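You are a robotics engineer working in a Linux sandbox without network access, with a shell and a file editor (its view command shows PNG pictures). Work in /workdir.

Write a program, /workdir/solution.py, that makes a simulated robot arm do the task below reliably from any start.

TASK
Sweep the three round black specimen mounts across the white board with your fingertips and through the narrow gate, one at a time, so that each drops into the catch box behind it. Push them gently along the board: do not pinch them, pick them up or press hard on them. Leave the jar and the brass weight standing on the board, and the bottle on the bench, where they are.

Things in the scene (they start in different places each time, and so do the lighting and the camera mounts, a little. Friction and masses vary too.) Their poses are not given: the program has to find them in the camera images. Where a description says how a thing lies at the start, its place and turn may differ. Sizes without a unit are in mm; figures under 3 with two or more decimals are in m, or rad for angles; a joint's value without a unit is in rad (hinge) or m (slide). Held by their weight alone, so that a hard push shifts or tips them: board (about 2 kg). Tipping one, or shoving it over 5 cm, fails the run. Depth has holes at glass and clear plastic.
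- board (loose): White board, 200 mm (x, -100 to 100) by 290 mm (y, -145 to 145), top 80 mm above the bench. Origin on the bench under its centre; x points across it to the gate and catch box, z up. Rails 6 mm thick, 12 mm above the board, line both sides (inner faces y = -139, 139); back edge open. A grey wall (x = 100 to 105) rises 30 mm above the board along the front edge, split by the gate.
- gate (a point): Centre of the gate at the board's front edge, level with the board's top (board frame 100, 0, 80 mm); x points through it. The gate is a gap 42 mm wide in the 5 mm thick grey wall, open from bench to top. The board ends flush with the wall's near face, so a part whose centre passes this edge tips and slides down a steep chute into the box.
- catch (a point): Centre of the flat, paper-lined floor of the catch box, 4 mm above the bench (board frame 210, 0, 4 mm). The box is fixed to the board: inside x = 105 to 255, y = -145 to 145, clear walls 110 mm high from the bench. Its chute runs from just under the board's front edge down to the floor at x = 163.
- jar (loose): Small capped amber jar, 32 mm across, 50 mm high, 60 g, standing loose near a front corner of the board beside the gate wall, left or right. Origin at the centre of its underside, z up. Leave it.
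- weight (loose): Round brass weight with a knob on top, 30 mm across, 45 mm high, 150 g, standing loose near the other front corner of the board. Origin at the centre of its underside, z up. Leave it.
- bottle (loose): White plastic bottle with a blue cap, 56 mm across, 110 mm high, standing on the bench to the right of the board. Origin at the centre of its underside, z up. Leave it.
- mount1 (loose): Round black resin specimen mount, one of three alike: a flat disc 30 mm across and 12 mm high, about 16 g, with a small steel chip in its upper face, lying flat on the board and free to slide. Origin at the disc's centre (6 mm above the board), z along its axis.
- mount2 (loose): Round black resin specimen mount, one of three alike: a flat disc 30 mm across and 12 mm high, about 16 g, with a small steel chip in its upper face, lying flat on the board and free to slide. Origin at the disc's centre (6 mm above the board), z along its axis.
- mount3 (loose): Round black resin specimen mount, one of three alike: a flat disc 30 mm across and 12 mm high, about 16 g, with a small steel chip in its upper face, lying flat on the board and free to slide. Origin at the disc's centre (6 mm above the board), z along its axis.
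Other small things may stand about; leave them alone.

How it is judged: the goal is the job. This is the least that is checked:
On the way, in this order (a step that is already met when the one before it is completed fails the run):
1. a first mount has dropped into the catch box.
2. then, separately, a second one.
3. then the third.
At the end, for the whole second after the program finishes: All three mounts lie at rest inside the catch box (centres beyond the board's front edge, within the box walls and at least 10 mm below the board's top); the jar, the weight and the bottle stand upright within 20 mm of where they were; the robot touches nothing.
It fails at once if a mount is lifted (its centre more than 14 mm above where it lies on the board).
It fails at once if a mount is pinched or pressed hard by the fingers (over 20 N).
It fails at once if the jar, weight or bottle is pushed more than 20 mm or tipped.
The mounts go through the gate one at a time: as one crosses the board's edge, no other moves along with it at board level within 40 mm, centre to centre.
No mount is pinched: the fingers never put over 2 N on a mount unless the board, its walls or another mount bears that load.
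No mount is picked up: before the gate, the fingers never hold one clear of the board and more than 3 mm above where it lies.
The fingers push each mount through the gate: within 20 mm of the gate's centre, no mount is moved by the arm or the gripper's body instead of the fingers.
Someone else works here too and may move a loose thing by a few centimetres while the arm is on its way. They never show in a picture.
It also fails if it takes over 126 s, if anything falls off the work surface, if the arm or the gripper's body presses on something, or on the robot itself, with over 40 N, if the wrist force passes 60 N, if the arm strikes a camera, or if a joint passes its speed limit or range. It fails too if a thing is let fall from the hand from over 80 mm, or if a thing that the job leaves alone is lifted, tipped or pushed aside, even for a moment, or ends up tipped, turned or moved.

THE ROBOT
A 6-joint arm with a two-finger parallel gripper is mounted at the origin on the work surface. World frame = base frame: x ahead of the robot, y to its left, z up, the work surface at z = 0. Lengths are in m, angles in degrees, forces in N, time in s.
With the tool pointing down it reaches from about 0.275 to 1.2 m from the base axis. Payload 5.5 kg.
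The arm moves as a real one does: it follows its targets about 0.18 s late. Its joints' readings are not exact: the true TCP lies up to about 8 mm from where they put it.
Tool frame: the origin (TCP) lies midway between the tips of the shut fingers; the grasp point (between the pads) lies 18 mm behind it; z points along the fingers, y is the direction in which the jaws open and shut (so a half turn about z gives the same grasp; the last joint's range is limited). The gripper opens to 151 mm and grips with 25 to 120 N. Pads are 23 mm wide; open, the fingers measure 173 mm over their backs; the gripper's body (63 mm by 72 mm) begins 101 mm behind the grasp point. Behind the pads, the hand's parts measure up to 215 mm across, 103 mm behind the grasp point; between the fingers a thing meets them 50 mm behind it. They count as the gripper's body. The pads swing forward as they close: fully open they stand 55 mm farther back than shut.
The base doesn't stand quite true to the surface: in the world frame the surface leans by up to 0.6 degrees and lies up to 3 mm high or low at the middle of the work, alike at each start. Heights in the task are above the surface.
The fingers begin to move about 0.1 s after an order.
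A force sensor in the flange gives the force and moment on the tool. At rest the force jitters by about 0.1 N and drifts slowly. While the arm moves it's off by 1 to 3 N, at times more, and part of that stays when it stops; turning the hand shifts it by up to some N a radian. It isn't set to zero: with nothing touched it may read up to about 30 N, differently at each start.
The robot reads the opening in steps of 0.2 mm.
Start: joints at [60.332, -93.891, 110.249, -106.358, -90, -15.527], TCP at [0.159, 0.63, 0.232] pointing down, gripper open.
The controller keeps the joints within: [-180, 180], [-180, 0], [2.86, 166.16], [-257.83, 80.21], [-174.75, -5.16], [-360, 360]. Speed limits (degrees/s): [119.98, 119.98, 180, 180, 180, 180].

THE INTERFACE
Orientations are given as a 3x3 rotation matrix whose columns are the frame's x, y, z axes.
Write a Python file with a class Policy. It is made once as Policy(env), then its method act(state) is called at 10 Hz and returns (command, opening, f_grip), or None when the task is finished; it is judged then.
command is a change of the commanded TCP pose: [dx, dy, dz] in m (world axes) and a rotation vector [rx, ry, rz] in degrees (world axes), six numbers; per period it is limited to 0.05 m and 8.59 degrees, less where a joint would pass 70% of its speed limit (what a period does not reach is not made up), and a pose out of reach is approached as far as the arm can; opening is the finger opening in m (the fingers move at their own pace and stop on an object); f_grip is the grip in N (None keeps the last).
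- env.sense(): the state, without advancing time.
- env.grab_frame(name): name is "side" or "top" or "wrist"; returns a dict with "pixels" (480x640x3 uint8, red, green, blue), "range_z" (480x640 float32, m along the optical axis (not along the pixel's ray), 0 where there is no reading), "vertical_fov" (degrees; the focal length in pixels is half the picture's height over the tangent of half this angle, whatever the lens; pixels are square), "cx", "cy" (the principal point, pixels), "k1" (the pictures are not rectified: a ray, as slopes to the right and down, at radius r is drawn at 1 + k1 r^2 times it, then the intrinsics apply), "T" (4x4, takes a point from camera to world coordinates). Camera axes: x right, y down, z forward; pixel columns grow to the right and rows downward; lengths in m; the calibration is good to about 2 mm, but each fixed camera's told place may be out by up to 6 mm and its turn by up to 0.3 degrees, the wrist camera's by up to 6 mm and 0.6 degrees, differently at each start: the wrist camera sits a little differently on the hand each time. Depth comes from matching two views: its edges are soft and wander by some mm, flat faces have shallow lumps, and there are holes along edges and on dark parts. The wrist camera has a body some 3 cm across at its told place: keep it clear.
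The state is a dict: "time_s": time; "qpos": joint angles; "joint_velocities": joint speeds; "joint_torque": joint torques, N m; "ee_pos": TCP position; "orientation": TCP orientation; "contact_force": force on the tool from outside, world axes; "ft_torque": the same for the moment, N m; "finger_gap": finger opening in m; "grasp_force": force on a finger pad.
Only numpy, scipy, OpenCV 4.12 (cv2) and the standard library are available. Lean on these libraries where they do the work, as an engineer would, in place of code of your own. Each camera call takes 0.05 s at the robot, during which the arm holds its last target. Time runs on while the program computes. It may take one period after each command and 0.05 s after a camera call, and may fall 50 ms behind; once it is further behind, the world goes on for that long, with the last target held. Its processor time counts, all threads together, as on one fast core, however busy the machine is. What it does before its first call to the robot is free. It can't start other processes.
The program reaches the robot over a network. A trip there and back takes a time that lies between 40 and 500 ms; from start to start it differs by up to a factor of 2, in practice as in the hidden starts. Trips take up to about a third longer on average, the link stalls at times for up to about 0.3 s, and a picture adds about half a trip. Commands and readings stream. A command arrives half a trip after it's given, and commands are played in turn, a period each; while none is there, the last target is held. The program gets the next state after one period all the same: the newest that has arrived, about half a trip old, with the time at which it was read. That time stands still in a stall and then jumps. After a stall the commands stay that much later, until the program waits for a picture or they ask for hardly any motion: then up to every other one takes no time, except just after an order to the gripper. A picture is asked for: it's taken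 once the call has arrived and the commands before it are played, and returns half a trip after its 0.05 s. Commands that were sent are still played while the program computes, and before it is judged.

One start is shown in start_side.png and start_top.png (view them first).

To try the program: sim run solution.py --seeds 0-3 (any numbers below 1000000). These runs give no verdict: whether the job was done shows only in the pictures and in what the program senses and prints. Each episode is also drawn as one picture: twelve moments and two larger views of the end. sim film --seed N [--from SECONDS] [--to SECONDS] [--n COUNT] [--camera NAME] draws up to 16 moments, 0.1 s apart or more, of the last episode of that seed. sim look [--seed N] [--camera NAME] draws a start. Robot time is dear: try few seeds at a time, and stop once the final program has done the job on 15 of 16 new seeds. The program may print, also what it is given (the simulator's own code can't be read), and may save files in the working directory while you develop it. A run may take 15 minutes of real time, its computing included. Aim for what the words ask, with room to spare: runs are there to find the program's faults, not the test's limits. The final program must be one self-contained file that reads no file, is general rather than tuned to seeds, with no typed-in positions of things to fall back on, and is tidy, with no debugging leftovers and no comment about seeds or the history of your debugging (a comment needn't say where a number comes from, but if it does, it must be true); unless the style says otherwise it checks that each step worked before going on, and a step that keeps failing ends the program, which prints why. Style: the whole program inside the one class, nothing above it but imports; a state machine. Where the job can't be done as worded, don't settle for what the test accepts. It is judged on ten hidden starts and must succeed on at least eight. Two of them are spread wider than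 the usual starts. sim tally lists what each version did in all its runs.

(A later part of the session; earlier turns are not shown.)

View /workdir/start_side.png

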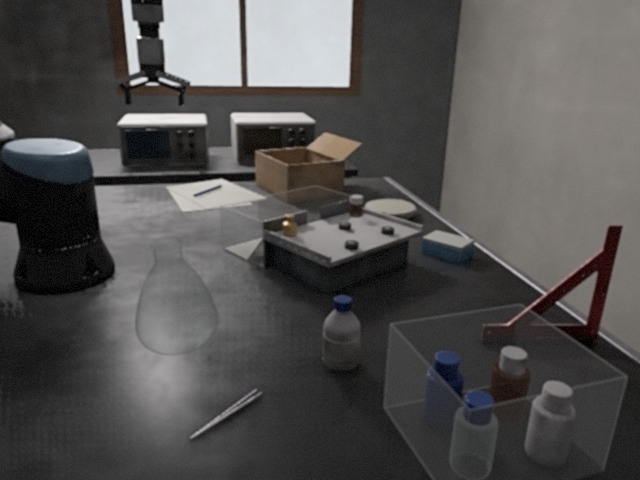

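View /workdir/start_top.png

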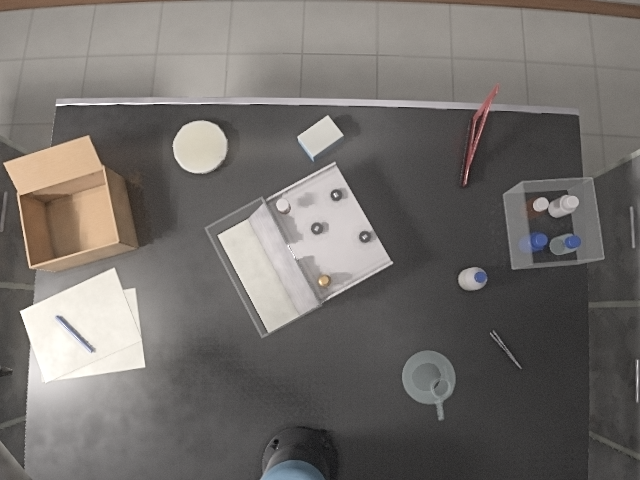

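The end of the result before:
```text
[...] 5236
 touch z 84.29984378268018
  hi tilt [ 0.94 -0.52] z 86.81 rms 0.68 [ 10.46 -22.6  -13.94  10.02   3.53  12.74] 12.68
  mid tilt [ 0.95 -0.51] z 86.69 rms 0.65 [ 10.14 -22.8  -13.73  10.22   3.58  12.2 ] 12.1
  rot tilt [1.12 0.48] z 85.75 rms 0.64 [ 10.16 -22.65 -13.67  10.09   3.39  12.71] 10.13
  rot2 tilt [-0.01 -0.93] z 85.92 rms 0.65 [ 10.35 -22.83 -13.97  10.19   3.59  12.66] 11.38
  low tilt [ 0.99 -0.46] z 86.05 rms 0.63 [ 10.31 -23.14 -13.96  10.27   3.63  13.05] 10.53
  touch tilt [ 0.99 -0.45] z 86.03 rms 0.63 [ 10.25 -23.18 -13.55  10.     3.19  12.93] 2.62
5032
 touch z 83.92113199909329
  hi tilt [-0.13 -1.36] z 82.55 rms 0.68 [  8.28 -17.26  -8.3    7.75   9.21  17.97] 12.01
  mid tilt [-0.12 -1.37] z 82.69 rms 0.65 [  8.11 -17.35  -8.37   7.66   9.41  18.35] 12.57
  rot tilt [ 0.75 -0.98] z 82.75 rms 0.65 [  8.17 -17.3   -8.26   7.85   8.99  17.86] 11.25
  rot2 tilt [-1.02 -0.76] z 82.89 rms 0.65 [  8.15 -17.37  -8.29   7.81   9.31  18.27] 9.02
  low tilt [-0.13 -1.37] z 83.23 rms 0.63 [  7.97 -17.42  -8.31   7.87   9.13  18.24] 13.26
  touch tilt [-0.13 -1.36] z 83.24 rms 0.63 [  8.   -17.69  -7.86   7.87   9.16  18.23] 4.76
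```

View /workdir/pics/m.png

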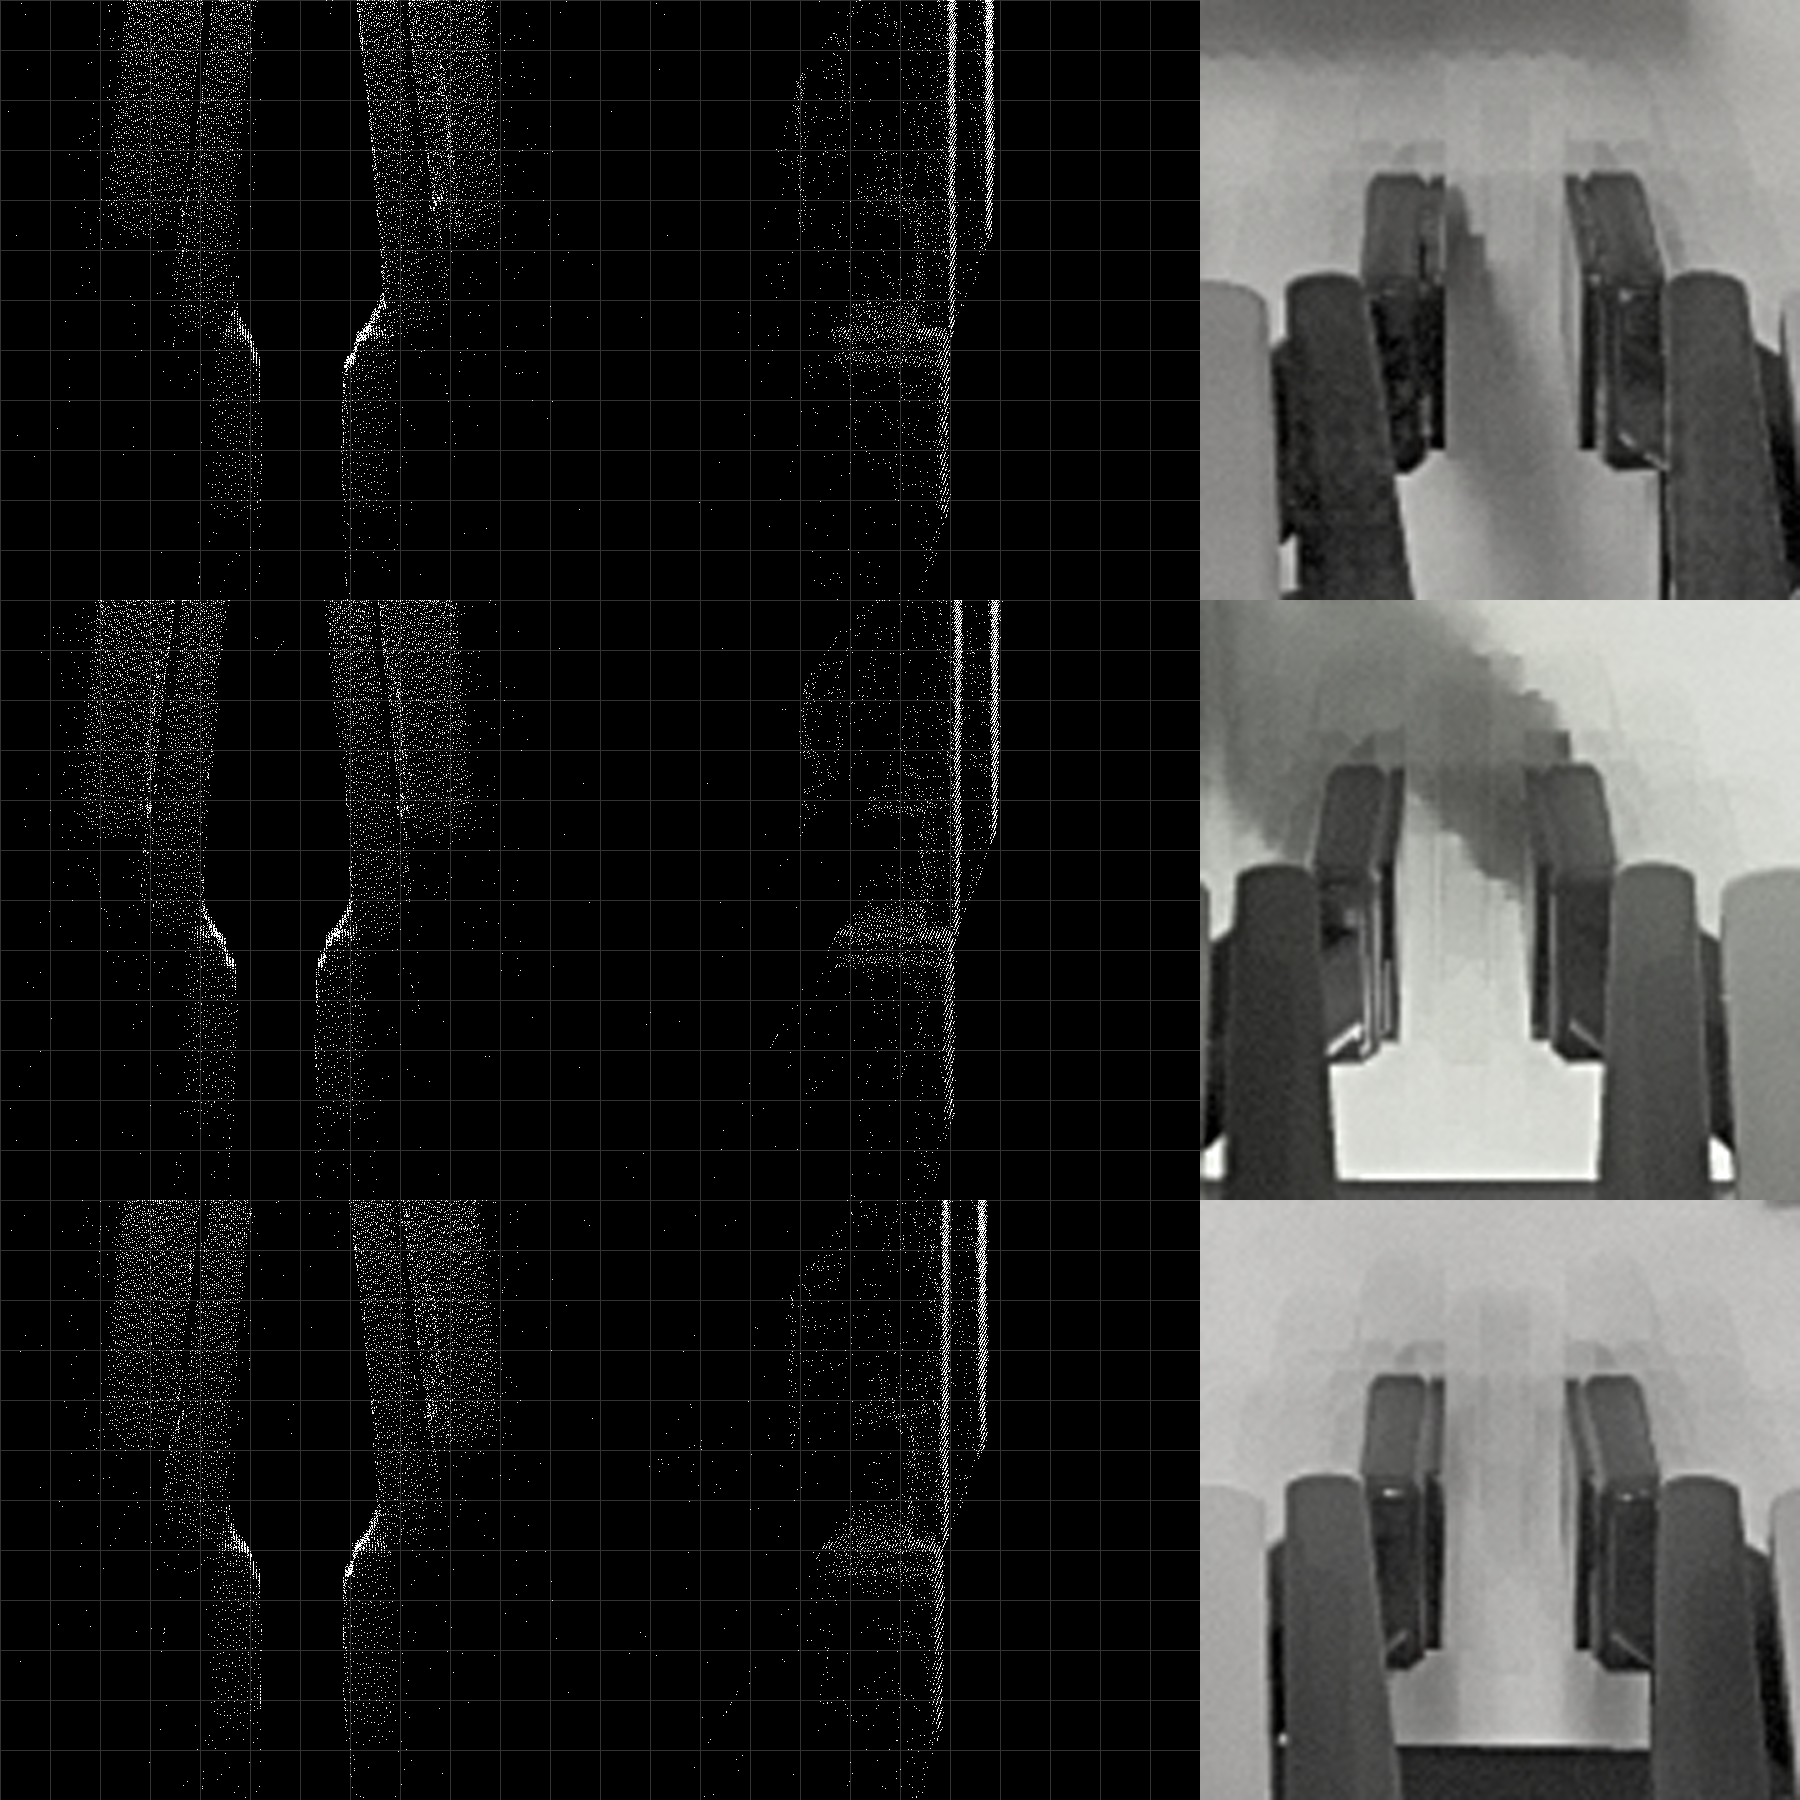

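```bash
cd /workdir; cat > solution.py <<'E'
import cv2
import numpy as np
from scipy.optimize import least_squares
from scipy.spatial.transform import Rotation


class Policy:
    """Sweeps three specimen mounts through the board's gate, one at a time.

    The fingers point down and stay parted by about half a mount's width. Their front edges
    form a notch that steers a mount from behind and cannot grip it. The wrist camera sees
    fingertips, mount and board in one picture and is consulted after every short push.

    Each state is a generator that yields commands and returns the next state:

        survey -> overview -> (touch, once) -> approach -> lower -> push ... -> drop
                     ^  |                                                         |
                     |  +-> finish                                                |
                     +------------------------------------------------------------+

    A failed check raises Setback, which leads through `recover` to a fresh look, or to
    `give_up` when the same state keeps failing.

    Units are m, rad, s and N. Things and routes are kept in the board's frame. A route is a
    list of (x, y, heading): the mount's centre and the direction in which the notch faces.
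    """

    class Setback(Exception):
        """A step did not have the expected result."""

    # The board and the things on it.
    BOARD_TOP = 0.080
    HALF_X, HALF_Y = 0.100, 0.145
    RAIL_Y, RAIL_HEIGHT = 0.139, 0.012
    WALL_THICKNESS, WALL_HEIGHT = 0.005, 0.030
    GATE_HALF = 0.021
    BOX_END, BOX_FLOOR = 0.255, 0.004
    MOUNT_COUNT, MOUNT_RADIUS, MOUNT_HEIGHT = 3, 0.015, 0.012

    # The hand. Half sizes are along the tool's x and y.
    GAP, GRIP = 0.016, 25.0
    TIPS_HALF = (0.0115, 0.019)
    KNUCKLES_HALF = (0.013, 0.029)      # level with the jar's cap
    PAD_FACE = 0.010                    # TCP to the pads' front faces, as depth shows them
    NOTCH = 0.0235                      # TCP to the centre of a mount lying in the notch

    # Fingertip heights above the board.
    OVERVIEW_HEIGHT, HOVER_HEIGHT, LOW_HEIGHT, PUSH_HEIGHT = 0.180, 0.100, 0.022, 0.004

    # Routes.
    RUN_UP = 0.007                      # play between the notch and the mount on landing
    DROP_X = 0.109                      # where the last push leaves the mount's centre
    MAX_LEG = 0.060                     # longest push between two pictures
    GOOD_CLEARANCE, MIN_CLEARANCE = 0.014, 0.003

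    # Motion (speeds are averages over a move) and limits.
    PERIOD = 0.1
    TRAVEL_SPEED, PUSH_SPEED, TOUCH_SPEED, TURN_SPEED = 0.25, 0.04, 0.0015, 0.9
    TOUCH_FORCE, BUMP_FORCE = 2.0, 9.0
    MAX_SETBACKS, DEADLINE = 4, 119.0

    def __init__(self, env):
        self.env = env
        self.sensed = None
        self.pos = self.yaw = self.home = None      # commanded pose, and where it started
        self.rays = {}
        self.hand_mask = None                       # wrist pixels that show the hand
        self.camera_error = np.zeros(3)             # wrist camera, in tool axes
        self.height_error = None                    # felt minus seen height of the board
        self.board = None                           # x, y, yaw in the world
        self.plane = None                           # the board's top: z = plane . (x, y, 1)
        self.mounts = np.empty((0, 2))
        self.obstacles = np.empty((0, 3))           # x, y, radius
        self.others = np.empty((0, 2))              # the mounts not being pushed
        self.route = []
        self.dropped = 0
        self.setbacks = {}
        self._enter(self.survey)

    # ------------------------------------------------------------------ state machine

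    def act(self, state):
        self.sensed = state
        if self.home is None:
            self._adopt_pose()
            self.home = (self.pos.copy(), self.yaw)
        if state["time_s"] > self.DEADLINE and self.state not in (self.give_up, None):
            print("Stopping: out of time.")
            self._enter(self.give_up)
        while self.state is not None:
            try:
                return next(self.steps), self.GAP, self.GRIP
            except StopIteration as done:
                self._enter(done.value)
            except self.Setback as reason:
                self._enter(self._after_setback(reason))
        return None

    def _enter(self, state):
        self.state = state
        self.steps = state() if state else None

    def _after_setback(self, reason):
        name = self.state.__name__
        count = self.setbacks[name] = self.setbacks.get(name, 0) + 1
        print(f"{self.sensed['time_s']:.1f} s, {name}: {reason}.")
        if count >= self.MAX_SETBACKS:
            print(f"Stopping: {name} failed {count} times.")
            return self.give_up
        if self.state == self.survey or (self.state == self.overview and count > 1):
            return self.survey
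        return self.recover

    # ------------------------------------------------------------------ states

    def survey(self):
        """Find the board with the top camera, the arm out of its view."""
        travel_z = self.BOARD_TOP + self.OVERVIEW_HEIGHT
        yield from self._move([*self.pos[:2], travel_z], self.yaw)
        yield from self._move([*self.home[0][:2], travel_z], self.home[1])
        points = self._cloud("top", self.env.grab_frame("top"))
        points = points[np.isfinite(points[..., 2])]
        centre = np.median(points[points[:, 2] > -0.02, :2], axis=0)
        self.board = self._match_outline(points, centre, 0.7, np.radians(np.arange(0, 180, 3)), 0.008)

        # The outline fits both ways round; the wall marks the front.
        x, y = self._to_board(points[points[:, 2] > self.BOARD_TOP - 0.015, :2]).T
        z = points[points[:, 2] > self.BOARD_TOP - 0.015, 2]
        inside = (abs(x) < self.HALF_X + 0.02) & (abs(y) < self.RAIL_Y - 0.015)
        wall = inside & (abs(x) > self.HALF_X - 0.02) & (z > np.median(z[inside]) + 0.017)
        if wall.sum() < 20:
            raise self.Setback("the gate wall is not in the top picture")
        yaw = self.board[2] + (np.pi if np.median(x[wall]) < 0 else 0.0)
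        easy_yaw = self.home[1] / 2                 # leaves the last joint room both ways
        self.board[2] = easy_yaw + self._wrap(yaw - easy_yaw)
        self.plane = np.array([0.0, 0.0, self.BOARD_TOP])
        return self.overview

    def overview(self):
        """Take stock of the whole board with the wrist camera."""
        yield from self._rise(self.HOVER_HEIGHT * 0.7)
        yield from self._move_over([-0.06, 0.0], 0.0, self.OVERVIEW_HEIGHT)
        expected = self.board.copy()
        view = yield from self._look(search=True)
        if np.linalg.norm(self.board[:2] - expected[:2]) > 0.025:
            raise self.Setback("the board has been moved")
        self.mounts, self.obstacles = view["mounts"], view["obstacles"]
        if len(self.mounts) + self.dropped != self.MOUNT_COUNT:
            yield from self._move_over([self.HALF_X, 0.0], 0.0, self.HOVER_HEIGHT)
            self.dropped = self._count_in_box((yield from self._look()))
        if len(self.mounts) + self.dropped != self.MOUNT_COUNT:
            raise self.Setback(f"{len(self.mounts)} mounts seen on the board, {self.dropped} in the box")
        if not len(self.mounts):
            return self.finish
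        return self.touch if self.height_error is None else self.approach

    def touch(self):
        """Feel for the board at a free spot, to correct the camera's idea of its height."""
        spots = np.mgrid[-0.04:0.051:0.01, -0.07:0.071:0.01, 0:1].reshape(3, -1).T
        spot = spots[np.argmax(self._hand_clearance(spots, self.mounts, self.obstacles))]
        for height in (self.HOVER_HEIGHT, self.LOW_HEIGHT):
            yield from self._move_over(spot[:2], 0.0, height)
            view = yield from self._look()
            if self._hand_clearance(self._hand(), view["mounts"], view["obstacles"]) < self.MIN_CLEARANCE:
                raise self.Setback("the spot for touching the board is no longer free")
        seen = self.plane @ [*self.pos[:2], 1.0]
        yield from self._move([*self.pos[:2], seen + 0.007], self.yaw, self.PUSH_SPEED)
        yield from self._hold(7)
        forces = [self.sensed["contact_force"][2]]
        while forces[-1] - np.median(forces[-12:]) < self.TOUCH_FORCE:
            if self.pos[2] < seen - 0.010:
                raise self.Setback("the board was not felt where it was seen")
            yield self._step([0.0, 0.0, -self.TOUCH_SPEED * self.PERIOD])
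            forces.append(self.sensed["contact_force"][2])
        self.height_error = self.sensed["ee_pos"][2] - seen
        yield self._step([0.0, 0.0, 0.003])
        yield from self._rise(self.HOVER_HEIGHT * 0.7)
        return self.approach

    def approach(self):
        """Choose the easiest mount and hover behind it."""
        plans = [self._plan(mount, np.delete(self.mounts, i, axis=0))
                 for i, mount in enumerate(self.mounts)]
        best = int(np.argmin([cost for cost, _ in plans]))
        cost, self.route = plans[best]
        if not np.isfinite(cost):
            raise self.Setback("no mount has a clear route to the gate")
        self.others = np.delete(self.mounts, best, axis=0)
        landing = self._behind(self.route[0], self.RUN_UP)
        yield from self._move_over(landing[:2], landing[2], self.HOVER_HEIGHT)
        return self.lower

    def lower(self):
        """Bring the fingertips down behind the mount, looking before each stage."""
        for height, speed in ((self.LOW_HEIGHT, self.TRAVEL_SPEED), (self.PUSH_HEIGHT, self.PUSH_SPEED)):
            self._check_route((yield from self._look()), self.RUN_UP)
            landing = self._behind(self.route[0], self.RUN_UP)
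            yield from self._move_over(landing[:2], landing[2], height, speed)
        return self.push

    def push(self):
        """Push the mount along one leg, swing round it to face the next, and see that it came."""
        self.route.pop(0)
        yield from self._push_to(self.route[0])
        if len(self.route) > 2 and np.allclose(self.route[0][:2], self.route[1][:2]):
            self.route.pop(0)
            yield from self._push_to(self.route[0])
        self._check_route((yield from self._look()), 0.0)
        return self.push if len(self.route) > 2 else self.drop

    def drop(self):
        """Push the mount over the edge and see that it went down the chute."""
        if abs(self.route[0][1]) > self.GATE_HALF - self.MOUNT_RADIUS - 0.001:
            raise self.Setback("the mount is not lined up with the gate")
        yield from self._push_to(self.route[-1])
        yield from self._hold(3)
        yield from self._push_to(self.route[-1] - [0.012, 0.0, 0.0])
        view = yield from self._look()
        in_gate = ((abs(view["x"] - self.DROP_X) < 0.02) & (abs(view["y"]) < self.MOUNT_RADIUS)
                   & (view["height"] > 0.004))
        if in_gate.sum() > 200:
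            raise self.Setback("the mount is still in the gate")
        self.dropped += 1
        self.setbacks.clear()
        print(f"{self.sensed['time_s']:.1f} s: mount {self.dropped} has dropped, "
              f"{self._count_in_box(view)} seen in the box.")
        return self.overview

    def recover(self):
        """Get clear of everything before looking afresh."""
        yield from self._withdraw()
        return self.overview

    def finish(self):
        yield from self._hold(2)
        print("Done: the board is clear and all mounts went into the catch box.")

    def give_up(self):
        yield from self._withdraw()
        yield from self._hold(4)
        print(f"Not done: {self.dropped} of {self.MOUNT_COUNT} mounts are known to be in the catch box.")

    # ------------------------------------------------------------------ motion

    def _adopt_pose(self):
        """Take the measured pose as the commanded one."""
        axis = self.sensed["orientation"][:, 0]
        last = self.yaw or 0.0
        self.pos = np.array(self.sensed["ee_pos"], float)
        self.yaw = last + self._wrap(np.arctan2(axis[1], axis[0]) - last)

    def _step(self, shift, turn=0.0):
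        self.pos = self.pos + shift
        self.yaw += turn
        return np.array([*shift, 0.0, 0.0, np.degrees(turn)])

    def _hold(self, periods):
        for _ in range(periods):
            yield np.zeros(6)

    def _move(self, pos, yaw, speed=TRAVEL_SPEED, pivot=0.0):
        """Ease to a world pose; the point `pivot` ahead of the TCP goes in a straight line."""
        def ahead(angle):
            return pivot * np.array([np.cos(angle), np.sin(angle), 0.0])

        start, start_yaw = self.pos + ahead(self.yaw), self.yaw
        shift, turn = pos + ahead(yaw) - start, yaw - start_yaw
        length = np.linalg.norm(shift)
        if length < 1e-5 and abs(turn) < 1e-4:
            return
        duration = max(length / speed, 2.5 * length ** 0.5, abs(turn) / self.TURN_SPEED, 0.7 * abs(turn) ** 0.5)
        phases = np.linspace(0.0, np.pi, int(duration / self.PERIOD) + 2)[1:]
        for share in (1.0 - np.cos(phases)) / 2:
            angle = start_yaw + share * turn
            yield self._step(start + share * shift - ahead(angle) - self.pos, angle - self.yaw)

    def _move_over(self, place, heading, height, speed=TRAVEL_SPEED, pivot=0.0):
        """Move the fingertips to a pose given in the board's frame."""
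        xy = self._to_world(np.asarray(place))
        yield from self._move([*xy, self._board_z(xy) + height], self.board[2] + heading, speed, pivot)

    def _push_to(self, pose):
        """Slide the notch to a pose of the route, stopping if the fingers meet resistance."""
        hand, rest = self._behind(pose), self.sensed["contact_force"]
        for command in self._move_over(hand[:2], hand[2], self.PUSH_HEIGHT, self.PUSH_SPEED, self.NOTCH):
            yield command
            if np.linalg.norm(self.sensed["contact_force"] - rest) > self.BUMP_FORCE:
                raise self.Setback("the fingers met resistance")

    def _rise(self, height):
        z = max(self.pos[2], self._board_z(self.pos[:2]) + height)
        yield from self._move([*self.pos[:2], z], self.yaw)

    def _withdraw(self):
        """Back away from any mount in the notch, then go straight up."""
        if self.plane is None:
            return
        if self.pos[2] < self._board_z(self.pos[:2]) + self.MOUNT_HEIGHT:
            back = -0.004 * np.array([np.cos(self.yaw), np.sin(self.yaw), -0.5])
            yield from self._move(self.pos + back, self.yaw)
        yield from self._rise(self.HOVER_HEIGHT)

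    # ------------------------------------------------------------------ frames and shapes

    @staticmethod
    def _wrap(angle):
        return (angle + np.pi) % (2 * np.pi) - np.pi

    @staticmethod
    def _turn(angle):
        return Rotation.from_euler("z", angle).as_matrix()[:2, :2]

    @staticmethod
    def _box_distance(*excess):
        """Signed distance to a box, given by how much each coordinate lies outside it."""
        outside = np.sqrt(sum(np.maximum(e, 0.0) ** 2 for e in excess))
        return outside + np.minimum(np.max(excess, axis=0), 0.0)

    def _to_board(self, xy, board=None):
        board = self.board if board is None else board
        return (xy - board[:2]) @ self._turn(board[2])

    def _to_world(self, xy):
        return xy @ self._turn(self.board[2]).T + self.board[:2]

    def _board_z(self, xy):
        return self.plane @ [*xy, 1.0] + (self.height_error or 0.0)

    def _hand(self):
        return np.array([*self._to_board(self.pos[:2]), self.yaw - self.board[2]])

    def _behind(self, poses, play=0.0):
        """The hand's poses that put the notch, with some play, at the given route poses."""
        heading = poses[..., 2]
        return poses - (self.NOTCH + play) * np.stack([np.cos(heading), np.sin(heading), 0 * heading], -1)

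    # ------------------------------------------------------------------ planning

    def _hand_clearance(self, hands, mounts, obstacles):
        """Room between the hand and the nearest loose thing, for each hand pose."""
        x, y, heading = np.moveaxis(hands, -1, 0)
        cos, sin = np.cos(heading), np.sin(heading)
        things = ([(*mount, self.MOUNT_RADIUS, self.TIPS_HALF) for mount in mounts]
                  + [(*obstacle, self.KNUCKLES_HALF) for obstacle in obstacles])
        room = np.full(x.shape, np.inf)
        for cx, cy, radius, half in things:
            along, across = (cx - x) * cos + (cy - y) * sin, (cy - y) * cos - (cx - x) * sin
            room = np.minimum(room, self._box_distance(abs(along) - half[0], abs(across) - half[1]) - radius)
        return room

    def _fence_clearance(self, hands):
        """Room between the fingertips and the rails or the wall's line, for each hand pose."""
        x, y, heading = np.moveaxis(hands, -1, 0)
        cos, sin = abs(np.cos(heading)), abs(np.sin(heading))
        half_x, half_y = self.TIPS_HALF
        return np.minimum(self.HALF_X - x - half_x * cos - half_y * sin,
                          self.RAIL_Y - abs(y) - half_x * sin - half_y * cos)

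    def _route_clearance(self, routes, mounts, obstacles, play):
        """Least room left by hand and mount on landing and along each stretch of each route."""
        share = np.linspace(0.0, 1.0, 14)[:, None]
        poses = routes[:, :-1, None] + share * np.diff(routes, axis=1)[:, :, None]
        hands, landings = self._behind(poses), self._behind(routes[:, :1], play)
        x, y = poses[..., 0], poses[..., 1]
        rooms = [self._hand_clearance(hands, mounts, obstacles), self._fence_clearance(hands),
                 self._box_distance(self.HALF_X - x, self.GATE_HALF - abs(y)) - self.MOUNT_RADIUS]
        for cx, cy, radius in [(*mount, self.MOUNT_RADIUS) for mount in mounts] + list(obstacles):
            rooms.append(np.hypot(x - cx, y - cy) - radius - self.MOUNT_RADIUS)
        landing = np.minimum(self._hand_clearance(landings, mounts, obstacles), self._fence_clearance(landings))
        return np.hstack([landing, np.min(rooms, axis=(0, 3))])

    def _plan(self, mount, others):
        """The best route, and its cost, by way of one free point and a point facing the gate."""
        grid = np.mgrid[-0.075:0.076:0.015, -0.105:0.106:0.015].reshape(2, -1).T
        families = []
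        for line_up in np.array([[0.055, 0.0], [0.068, 0.0], [0.082, 0.0], [0.102, 0.0]]):
            via = np.vstack([(mount + line_up) / 2, grid[np.linalg.norm(grid - mount, axis=1) > 0.012]])
            first, second = (np.arctan2(leg[:, 1], leg[:, 0]) for leg in (via - mount, line_up - via))
            # In a tight place the notch may face a little aside from the way it travels.
            for skew in (0.0, -0.3, 0.3):
                routes = np.zeros((len(via), 5, 3))
                routes[:, 0, :2], routes[:, 1:3, :2], routes[:, 3:, :2] = mount, via[:, None], line_up
                routes[:, :2, 2], routes[:, 2:4, 2] = first[:, None] + skew, second[:, None]
                families.append((routes, np.full(len(via), abs(skew))))
        routes, skews = (np.concatenate(part) for part in zip(*families))

        room = self._route_clearance(routes, others, self.obstacles, self.RUN_UP)
        steps = np.diff(routes, axis=1)
        cost = (np.linalg.norm(steps[..., :2], axis=2).sum(1) + 0.03 * abs(steps[..., 2]).sum(1)
                + 0.02 * (abs(steps[:, 1, 2]) > 1e-6) + 0.2 * skews
                + 0.5 * (np.maximum(1.0 - room / self.GOOD_CLEARANCE, 0.0) ** 2).sum(1))
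        blocked = (room.min(1) < self.MIN_CLEARANCE) | (abs(routes[..., 2]).max(1) > 2.2)
        for x, y in others:
            blocked |= np.hypot(np.maximum(routes[:, -1, 0] - x, 0.0), y) < 0.042
        cost[blocked] = np.inf

        corners = routes[np.argmin(cost)]
        if abs(corners[2, 2] - corners[1, 2]) < 1e-6:
            corners = corners[[0, 3, 4]]
        route = [corners[0]]
        for start, end in zip(corners, corners[1:]):
            legs = int(np.linalg.norm(end[:2] - start[:2]) / self.MAX_LEG) + 1
            route += list(np.linspace(start, end, legs + 1)[1:])
        return cost.min(), route + [np.array([self.DROP_X, 0.0, 0.0])]

    def _check_route(self, view, play):
        """See that the mount is at the head of the route and that the way is still clear."""
        misses = np.linalg.norm(view["mounts"] - self.route[0][:2], axis=1)
        if not len(misses) or misses.min() > 0.007:
            raise self.Setback("the mount is not where it should be")
        self.route[0] = np.array([*view["mounts"][misses.argmin()], self.route[0][2]])
        others = np.vstack([self.others, np.delete(view["mounts"], misses.argmin(), axis=0)])
        obstacles = np.vstack([self.obstacles, view["obstacles"]])
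        ahead = np.array([self.route[:1] + self.route[:-1]])
        if self._route_clearance(ahead, others, obstacles, play).min() < self.MIN_CLEARANCE / 3:
            raise self.Setback("the route is no longer clear")

    # ------------------------------------------------------------------ perception

    @staticmethod
    def _lens(frame):
        focal = frame["range_z"].shape[0] / 2 / np.tan(np.radians(frame["vertical_fov"]) / 2)
        matrix = np.array([[focal, 0.0, frame["cx"]], [0.0, focal, frame["cy"]], [0.0, 0.0, 1.0]])
        return matrix, np.array([frame["k1"], 0.0, 0.0, 0.0])

    def _cloud(self, name, frame):
        """The world point of every pixel; NaN where depth has no reading."""
        depth, pose = frame["range_z"], frame["T"]
        if name not in self.rays:
            pixels = np.dstack(np.indices(depth.shape, float)[::-1]).reshape(-1, 1, 2)
            slopes = cv2.undistortPoints(pixels, *self._lens(frame)).reshape(*depth.shape, 2)
            self.rays[name] = np.dstack([slopes, np.ones(depth.shape)])
        depth = np.where(depth > 0, depth, cv2.medianBlur(depth, 3))
        return cv2.transform(self.rays[name] * np.where(depth > 0, depth, np.nan)[..., None], pose[:3])

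    def _still_picture(self):
        """A wrist picture taken once the arm has reached its target."""
        for _ in range(3):
            yield from self._hold(3)
            frame = self.env.grab_frame("wrist")
            self.sensed = self.env.sense()
            if np.linalg.norm(self.sensed["ee_pos"] - self.pos) < 0.004:
                return frame
        self._adopt_pose()
        raise self.Setback("the arm did not reach its target")

    def _look(self, search=False):
        """Update the board's pose from a wrist picture and return what is seen on it."""
        frame = yield from self._still_picture()
        cloud = self._cloud("wrist", frame)
        tool_axes = Rotation.from_euler("xz", [np.pi, self.yaw]).as_matrix()
        if self.hand_mask is None:
            self._find_fingers((cloud - self.pos) @ tool_axes)
        cloud -= tool_axes @ self.camera_error
        cloud[self.hand_mask] = np.nan

        points = cloud[::2, ::2][np.isfinite(cloud[::2, ::2, 2])]
        if search:
            yaws = self.board[2] + np.radians(np.arange(-20, 21, 2))
            self.board = self._match_outline(points, self.board[:2], 0.28, yaws, 0.004)
        self._fit_board(points)

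        x, y = np.moveaxis(self._to_board(cloud[..., :2]), -1, 0)
        height = cloud[..., 2] - cloud[..., :2] @ self.plane[:2] - self.plane[2]
        view = {"x": x, "y": y, "height": height, "grey": frame["pixels"].max(axis=2)}
        view["obstacles"] = self._find_obstacles(view)
        view["mounts"] = self._find_mounts(view)
        return view

    def _find_fingers(self, cloud):
        """Learn the wrist camera's offset from where it shows the pads (cloud in tool axes)."""
        x, y, z = np.moveaxis(cloud, -1, 0)
        faces = []
        for side in (-1, 1):
            pad = (abs(z + 0.020) < 0.008) & (abs(x) < 0.03) & (abs(side * y - 0.015) < 0.015)
            if pad.sum() < 40:
                raise self.Setback("the fingertips are not in the wrist picture")
            front = np.percentile(x[pad], 75)
            faces.append([front, np.percentile(y[pad & (x > front - 0.002)], [3, 97]).mean(), 0.0])
        self.camera_error = np.mean(faces, axis=0) - [self.PAD_FACE, 0.0, 0.0]
        hand = ((z < 0.02) & (abs(x) < 0.06) & (abs(y) < 0.07)).astype(np.uint8)
        hand = cv2.morphologyEx(hand, cv2.MORPH_OPEN, np.ones((3, 3)))
        self.hand_mask = cv2.dilate(hand, np.ones((9, 9))) > 0

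    def _match_outline(self, points, centre, reach, yaws, cell):
        """Coarse board pose: where its outline best fits a plan view of raised and low ground."""
        level = (abs(points[:, 2] - self.BOARD_TOP - 0.018) < 0.038) * 1.0 - (points[:, 2] < self.BOARD_TOP / 2)
        size = np.round(np.array([2 * self.HALF_X + self.WALL_THICKNESS, 2 * self.HALF_Y]) / cell).astype(int)
        outline = np.pad(np.ones(size, np.float32), round(0.024 / cell), constant_values=-1.0)
        count = round(2 * reach / cell)
        plan = np.histogram2d(*(points[:, :2] - centre).T, count, [[-reach, reach]] * 2, weights=level)[0]
        plan = np.sign(plan).astype(np.float32)
        matches = []
        for yaw in yaws:
            spin = cv2.getRotationMatrix2D(((count - 1) / 2,) * 2, -np.degrees(yaw), 1.0)
            scores = cv2.matchTemplate(cv2.warpAffine(plan, spin, plan.shape), outline, cv2.TM_CCORR)
            _, score, _, corner = cv2.minMaxLoc(scores)
            middle = (corner[::-1] + np.array(outline.shape) / 2) * cell - reach
            matches.append((score, *(centre + self._turn(yaw) @ (middle - [self.WALL_THICKNESS / 2, 0.0])), yaw))
        score, *pose = max(matches)
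        if score < 0.6 * size.prod():
            raise self.Setback("the board is not in the picture")
        return np.array(pose)

    def _fence_distance(self, board, xy, height):
        """Signed distance of world points from the rails and wall of a board at the given pose."""
        x, y = self._to_board(xy, board).T
        beyond_side = abs(y) - self.HALF_Y
        rails = self._box_distance(abs(x) - self.HALF_X, np.maximum(self.RAIL_Y - abs(y), beyond_side),
                                   height - self.RAIL_HEIGHT)
        wall = self._box_distance(np.maximum(self.HALF_X - x, x - self.HALF_X - self.WALL_THICKNESS),
                                  np.maximum(self.GATE_HALF - abs(y), beyond_side), height - self.WALL_HEIGHT)
        return np.minimum(rails, wall)

    def _fit_board(self, points):
        """Refine the board's plane and pose; what the picture leaves open keeps its value."""
        xy, z = points[:, :2], points[:, 2]
        x, y = self._to_board(xy).T
        inside = (abs(x) < self.HALF_X - 0.006) & (abs(y) < self.RAIL_Y - 0.006)
        flat = inside & (abs(z - self.BOARD_TOP) < 0.025)
        if flat.sum() < 500:
            raise self.Setback("the board's top is not in the picture")
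        design = np.column_stack([xy, np.ones(len(xy))])
        height = z - np.median(z[flat])
        for band in (0.006, 0.003, 0.002):
            flat = inside & (abs(height) < band)
            plane = np.linalg.lstsq(design[flat], z[flat], rcond=None)[0]
            height = z - design @ plane

        raised = np.flatnonzero((height > 0.004) & (height < self.WALL_HEIGHT + 0.004))
        fence = raised[self._fence_distance(self.board, xy[raised], height[raised]) < 0.008]
        fence = fence[::len(fence) // 1500 + 1]
        if len(fence) < 100 or np.mean(height[inside] < -0.01) > 0.02:
            raise self.Setback("the board is not where it was")

        def misfit(change):
            return np.append(self._fence_distance(self.board + change, xy[fence], height[fence]),
                             change * [2.0, 2.0, 0.2])

        fit = least_squares(misfit, np.zeros(3), loss="soft_l1", f_scale=0.001, x_scale=[0.01, 0.01, 0.1],
                            max_nfev=20, ftol=1e-4)
        if np.mean(abs(fit.fun) < 0.0025) < 0.7:
            raise self.Setback("the rails and wall are not where they were")
        self.board, self.plane = self.board + fit.x, plane

    def _plan_view(self, view, chosen, cell):
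        """Which cells of the board hold chosen pixels, and the cells' centres."""
        edges = [np.arange(-self.HALF_X - 0.02, self.HALF_X + 0.02, cell), np.arange(-self.HALF_Y, self.HALF_Y, cell)]
        filled = (np.histogram2d(view["x"][chosen], view["y"][chosen], edges)[0] > 0).astype(np.uint8)
        return filled, np.dstack(np.meshgrid(*(e[:-1] + cell / 2 for e in edges), indexing="ij"))

    def _find_obstacles(self, view):
        """Circles (x, y, radius) round whatever stands on the board and is taller than a mount."""
        tall = ((abs(view["height"] - 0.045) < 0.026) & (abs(view["x"]) < self.HALF_X - 0.004)
                & (abs(view["y"]) < self.RAIL_Y))
        filled, centres = self._plan_view(view, tall, 0.002)
        filled = cv2.morphologyEx(filled, cv2.MORPH_OPEN, np.ones((3, 3)))
        count, labels = cv2.connectedComponents(filled)
        blobs = [centres[labels == label].astype(np.float32) for label in range(1, count)]
        circles = [cv2.minEnclosingCircle(blob) for blob in blobs if len(blob) > 25]
        return np.reshape([(*centre, radius) for centre, radius in circles], (-1, 3))

    def _find_mounts(self, view):
        """Centres of the mount-sized patches that lie at a mount's height."""
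        cell = 0.001
        tops = (abs(view["height"] - self.MOUNT_HEIGHT) < 0.0035) & (abs(view["y"]) < self.RAIL_Y - 0.002)
        filled, centres = self._plan_view(view, tops, cell)
        filled = cv2.morphologyEx(filled, cv2.MORPH_CLOSE, np.ones((3, 3))).astype(np.float32)
        disc = cv2.getStructuringElement(cv2.MORPH_ELLIPSE, (2 * round(self.MOUNT_RADIUS / cell) + 1,) * 2)
        cover = cv2.filter2D(filled, -1, disc / disc.sum(), borderType=cv2.BORDER_CONSTANT)
        mounts = []
        while cover.max() > 0.55:
            distance = np.linalg.norm(centres - centres.reshape(-1, 2)[cover.argmax()], axis=2)
            mounts.append(centres[(distance < 0.008) & (cover > 0.93 * cover.max())].mean(axis=0))
            cover[distance < 1.7 * self.MOUNT_RADIUS] = 0.0
        return np.reshape(mounts, (-1, 2))

    def _count_in_box(self, view):
        """How many mounts' worth of black lies in the catch box."""
        inside = ((view["x"] > self.HALF_X + 0.015) & (view["x"] < self.BOX_END)
                  & (abs(view["y"]) < self.RAIL_Y) & (view["height"] < -0.01))
        if not inside.any():
            return 0
        dark = inside & (view["grey"] < 0.45 * np.median(view["grey"][inside]))
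        cell = 0.002
        cells = np.unique(np.column_stack([view["x"][dark], view["y"][dark]]) // cell, axis=0)
        return round(len(cells) * cell ** 2 / (np.pi * self.MOUNT_RADIUS ** 2))
E
cat > dbg_tail.py <<'E'

import pickle, time
_P=Policy
class Policy(_P):
    def __init__(s, env):
        super().__init__(env); s.rec=[]; s.F=[]; np.set_printoptions(precision=1,suppress=True,linewidth=200)
    def _still_picture(s):
        f=yield from super()._still_picture()
        s.rec.append(dict(f=f,pos=s.pos.copy(),yaw=s.yaw,board=s.board.copy(),state=s.state.__name__,st=s.sensed))
        return f
    def _look(s,search=False):
        b=s.board.copy()
        v=yield from super()._look(search)
        h=s._hand(); m=v['mounts']
        rel=(m-h[:2])@s._turn(h[2]); rel=rel[np.argmin(np.linalg.norm(rel-[.025,0],axis=1))]*1e3 if len(m) else None
        s.rec[-1].update(board2=s.board.copy(),mounts=m,obs=v['obstacles'],rel=rel,plane=s.plane,hand=h)
        if VERBOSE: print(f"{s.sensed['time_s']:5.1f} {s.state.__name__:8s} lag {np.linalg.norm(s.sensed['ee_pos']-s.pos)*1e3:.1f} dB",(s.board-b)*[1e3,1e3,57.3],'hand',h*[1e3,1e3,57.3],'z %.1f'%((s.pos[2]-s._board_z(s.pos[:2]))*1e3),'rel',rel,'M',(m*1e3).ravel(),'O',(v['obstacles']*1e3).round().ravel())
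        return v
    def act(s,st):
        s.F.append([st['time_s'],*st['contact_force'],s.state.__name__ in('push','drop'),st['grasp_force']])
        r=super().act(st)
        if r is None:
            tag='r_%d'%(s.rec[0]['f']['pixels'].sum()%1000000)
            print(tag,'board',s.board*[1e3,1e3,57.3],'cam',s.camera_error*1e3,'h %.1f'%((s.height_error or 0)*1e3))
            pickle.dump(dict(rec=s.rec,F=np.array(s.F),cam=s.camera_error,mask=s.hand_mask,h=s.height_error),open('data/%s.pkl'%tag,'wb'))
        return r
E
cat > mk.sh <<'E'
(cat solution.py; echo "VERBOSE=$1"; cat dbg_tail.py) > dbg.py
E
sh mk.sh 1; sim run dbg.py --seeds 0-1
```

```text
seed 0: ran (69.62 s, 0.79 s of it while the program computed)
  peaks (forces smoothed over 0.04 s; joint_speed as a share of its limit): {'wrist_N': 16.6, 'joint_speed': 0.46}
  printed:
    5.7 s, overview: the rails and wall are not where they were.
      7.2 overview lag 0.0 dB [ 12.7  -8.  -16.7] hand [-52.7  -3.   16.7] z 174.6 rel [ 36.1 -22.8] M [-11.6 -14.4 -30.8  60.5 -57.5 -80. ] O [  59. -110.   17.   72.  105.   15.]
      9.1 touch    lag 0.0 dB [-0.1 -0.1 -0.2] hand [50.  20.1  0.2] z 99.5 rel None M [] O [  62. -109.   16.   73.  106.   16.]
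     10.8 touch    lag 0.0 dB [ 0.3 -0.2  0. ] hand [50.2 20.3 -0. ] z 21.9 rel None M [] O [  60. -108.   17.   73.  106.   16.]
     21.1 lower    lag 0.0 dB [-0.6  0.1 -0.1] hand [-41.3 -21.6  12.3] z 100.0 rel [31.5  0.3] M [-31.5  59.9 -10.6 -14.6 -56.2 -81.3] O [  59. -110.   18.   71.  106.   16.]
     22.8 lower    lag 0.0 dB [ 0.5 -0.1  0. ] hand [-40.4 -20.5  12.2] z 21.9 rel [30.1 -0.5] M [-31.2  59.9 -10.9 -14.6] O [  59. -110.   18.   71.  105.   16.]
     25.4 push     lag 0.0 dB [0.3 0.1 0. ] hand [ -1.4 -11.9  12.2] z 3.9 rel [22.2 -0.4] M [-31.6  59.8  20.4  -7.6] O [  60. -110.   18.   72.  105.   16.]
     27.8 push     lag 0.0 dB [-0.3 -0.4  0.1] hand [31.9 -0.2 -0.1] z 4.0 rel [22.6  0. ] M [54.5 -0.2] O [  60. -109.   17.   73.  105.   16.]
     30.9 drop     lag 0.0 dB [ 0.3  0.2 -0. ] hand [73.2  0.3  0. ] z 3.9 rel None M [] O [  58. -108.   18.   73.  105.   16.]
    30.9 s: mount 1 has dropped, 1 seen in the box.
     33.7 overview lag 0.0 dB [-1.8 -2.5  1.4] hand [-57.2   0.3  -1.4] z 180.2 rel [29.4 61.7] M [-26.2  61.3 -55.9 -79.7] O [  61. -110.   17.   77.  103.   15.]
     35.8 lower    lag 0.0 dB [-0.8 -0.  -1.1] hand [-51.9  77.8 -35.9] z 100.1 rel [30.6  0.6] M [-54.  -80.6 -26.8  60.4] O [ 76. 105.  16.]
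     37.5 lower    lag 0.0 dB [-0.2 -0.7 -0.1] hand [-50.5  78.6 -36.9] z 21.9 rel [30.8 -0.2] M [-53.6 -81.  -26.   60. ] O [ 76. 105.  16.]
     40.5 push     lag 0.0 dB [ 0.5  0.2 -0.2] hand [ -4.8  45.2 -36.8] z 4.0 rel [22.2 -0.4] M [-53.7 -80.9  12.7  31.5] O [  55. -104.   13.   76.  106.   16.]
     43.6 push     lag 0.0 dB [ 2.2  2.8 -0. ] hand [28.3  1.5  0. ] z 4.0 rel [23.1 -1.1] M [51.4  0.4] O [  59. -109.   18.   72.  106.   17.]
     46.9 drop     lag 0.0 dB [ 0.2  0.3 -0. ] hand [73.2  0.2  0. ] z 4.0 rel None M [] O [  59. -109.   17.   72.  106.   16.]
    46.9 s: mount 2 has dropped, 2 seen in the box.
     49.8 overview lag 0.0 dB [-1.3  0.4 -0.1] hand [-60.1  -1.4   0.1] z 180.2 rel [  3.5 -80.1] M [-56.5 -81.5] O [  61. -108.   18.   71.  105.   15.]
     51.8 lower    lag 0.1 dB [ 1.7  0.  -0.3] hand [-81.  -98.3  36.5] z 99.4 rel [29.2 -0. ] M [-57.5 -81. ] O [  62. -108.   18.]
     53.5 lower    lag 0.0 dB [ 0.4 -0.1  0. ] hand [-82.1 -98.6  36.1] z 21.8 rel [30.2 -0.3] M [-57.5 -81. ] O [  62. -109.   19.]
     56.4 push     lag 0.0 dB [-0.1  0.2  0.1] hand [-38.6 -68.3  36. ] z 3.9 rel [22.3 -0.2] M [-20.4 -55.3] O [  62. -110.   18.]
     58.6 push     lag 0.0 dB [ 0.1 -0.   0.1] hand [ -1.2 -40.9  36.1] z 3.9 rel [22.5 -0. ] M [ 17.  -27.7] O [  60. -109.   17.   69.  103.   15.]
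     61.7 push     lag 0.0 dB [-1.  -0.8  0.2] hand [32.5 -0.8 -0.2] z 3.9 rel [22.9  0.5] M [55.4 -0.4] O [  60. -108.   17.   73.  105.   16.]
     64.8 drop     lag 0.0 dB [0.3 0.3 0. ] hand [73.1  0.2 -0. ] z 4.0 rel None M [] O [  59. -108.   17.   73.  105.   16.]
    64.8 s: mount 3 has dropped, 3 seen in the box.
     67.6 overview lag 0.1 dB [-1.8 -2.4  1.4] hand [-57.2   0.2  -1.4] z 180.2 rel None M [] O [  59. -110.   17.   77.  103.   15.]
    Done: the board is clear and all mounts went into the catch box.
    r_138341 board [ 545.5 -118.3   77.5] cam [-0.7  0.1  0. ] h -1.6
seed 1: ran (63.43 s, 0.77 s of it while the program computed)
  peaks (forces smoothed over 0.04 s; joint_speed as a share of its limit): {'wrist_N': 14.29, 'joint_speed': 0.46}
  printed:
      4.6 overview lag 0.0 dB [ 1.5 -8.7  1. ] hand [-54.4  -5.9  -1. ] z 172.8 rel [ 16.9 -62.6] M [-38.6 -68.7  25.5  29.1  22.8 -56.1] O [  54.  103.   16.   62. -108.   17.   93.  -84.   54.   93.   94.   14.   93.  126.    8.]
      6.4 touch    lag 0.0 dB [ 6.1 -4.3 -0.2] hand [-32.8  69.1   0.2] z 100.0 rel [ 66. -40.] M [ 31.3 -56.5 -30.5 -69.5  33.3  29.4] O [  61.  105.   16.   71. -107.   17.]
      8.0 touch    lag 0.0 dB [ 0.2 -0.4 -0. ] hand [-39.6  69.7   0. ] z 22.2 rel [ 73.  -40.7] M [ 31.1 -56.6  33.4  29.  -30.3 -69.5] O [  62.  105.   16.   70. -102.   14.]
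     18.0 lower    lag 0.0 dB [-1.5 -0.7 -0. ] hand [  2.8  49.1 -44.6] z 99.6 rel [35.9  6.9] M [ 31.2 -56.4  33.3  28.9 -30.3 -69.5] O [  61.  103.   15.   71. -107.   17.]
    18.0 s, lower: the mount is not where it should be.
     19.8 overview lag 0.0 dB [2.4 1.3 0. ] hand [-58.5   2.3  -0. ] z 180.1 rel [ 28.5 -71.1] M [ 31.8 -56.4 -30.  -68.8  33.3  29.9] O [  62.  104.   16.   70. -106.   18.]
     21.9 lower    lag 0.0 dB [-2.9 -1.3 -0. ] hand [ 13.5  52.  -54. ] z 99.7 rel [30.2  2.6] M [ 33.4  29.1  31.1 -56.3 -30.4 -69.7] O [  62.  103.   15.   70. -105.   15.]
     23.4 lower    lag 0.0 dB [ 0.  -0.3  0.1] hand [ 15.7  53.5 -54.1] z 22.2 rel [30.2 -0. ] M [-30.1 -69.4  31.  -56.5  33.4  29. ] O [ 64. 102.  14.]
     26.9 push     lag 0.0 dB [2.6 1.8 0. ] hand [32.9  2.9 -0. ] z 4.0 rel [22.6 -1.3] M [ 55.5   1.5  33.1 -57.3] O [  63.  103.   16.   70. -106.   17.]
     29.9 drop     lag 0.0 dB [-0.2  0.3  0.1] hand [73.2  0.1 -0.1] z 3.8 rel None M [] O [  62.  104.   16.   69. -107.   18.]
    29.9 s: mount 1 has dropped, 1 seen in the box.
     32.5 overview lag 0.0 dB [ 0.4 -0.6 -0.1] hand [-59.3  -0.4   0.1] z 180.1 rel [ 29.7 -68.6] M [ 31.7 -56.3 -29.5 -69. ] O [  61.  103.   15.   71. -106.   17.]
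     34.6 lower    lag 0.0 dB [-0.1  3.4  0. ] hand [ 13.3 -79.1  57.2] z 99.9 rel [28.8 -3.1] M [ 31.5 -56.5 -30.3 -69.1] O [  57.   95.   11.   72. -109.   18.]
     36.1 lower    lag 0.0 dB [-0.4 -0.   0.1] hand [ 14.5 -82.4  57.1] z 22.1 rel [30.7 -0. ] M [ 31.2 -56.6] O [  72. -107.   17.]
     38.6 push     lag 0.0 dB [-0.1 -0.  -0. ] hand [ 37.  -47.9  57.2] z 3.8 rel [22.  -0.1] M [ 49.  -29.5] O [  61.  103.   16.   77. -107.   14.]
     41.6 push     lag 0.0 dB [ 0.2 -3.1  0. ] hand [46.2 -2.7 -0. ] z 3.8 rel [22.8  1.4] M [69.  -1.2] O [  63.  103.   15.   70. -108.   18.]
     44.1 drop     lag 0.0 dB [0.  0.3 0. ] hand [73.4  0.2 -0. ] z 3.8 rel None M [] O [  62.  103.   16.   71. -108.   17.]
    44.1 s: mount 2 has dropped, 2 seen in the box.
     46.8 overview lag 0.0 dB [ 0.6 -0.4 -0.1] hand [-59.3  -0.2   0.1] z 180.2 rel [ 29.7 -68.3] M [-29.5 -68.5] O [  62.  104.   16.   71. -108.   18.]
     48.6 lower    lag 0.0 dB [0.3 1.9 0.1] hand [-54.  -85.7  38.9] z 100.2 rel [28.9 -2.3] M [-30.1 -69.4] O [  71. -107.   17.]
     50.1 lower    lag 0.0 dB [-0.5 -0.1 -0.1] hand [-54.  -89.   39.1] z 22.2 rel [30.9  0. ] M [-30.  -69.5] O [  71. -109.   18.]
     53.0 push     lag 0.0 dB [-0.2  0.2  0. ] hand [ -5.8 -49.   39. ] z 3.7 rel [22.2 -0.1] M [ 11.5 -35.1] O [  56.  100.   14.   72. -107.   18.]
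     56.0 push     lag 0.0 dB [-0.1 -2.  -0. ] hand [32.4 -1.8  0. ] z 3.7 rel [22.6  0.8] M [55. -1.] O [  63.  104.   16.   71. -108.   17.]
     58.9 drop     lag 0.0 dB [-0.2  0.4  0. ] hand [73.2  0.2 -0. ] z 3.8 rel None M [] O [  62.  103.   16.   70. -107.   17.]
    58.9 s: mount 3 has dropped, 2 seen in the box.
     61.5 overview lag 0.0 dB [ 0.6 -0.5 -0.1] hand [-59.3  -0.3   0.1] z 180.2 rel None M [] O [  61.  103.   15.   72. -107.   18.]
    Done: the board is clear and all mounts went into the catch box.
    r_130152 board [563.6 113.9 150.8] cam [ 0.7 -5.1  0. ] h -1.7
seed 0 drawn, picture: /workdir/pics/film_9_0.png
seed 1 drawn, picture: /workdir/pics/film_9_1.png
2 run
```

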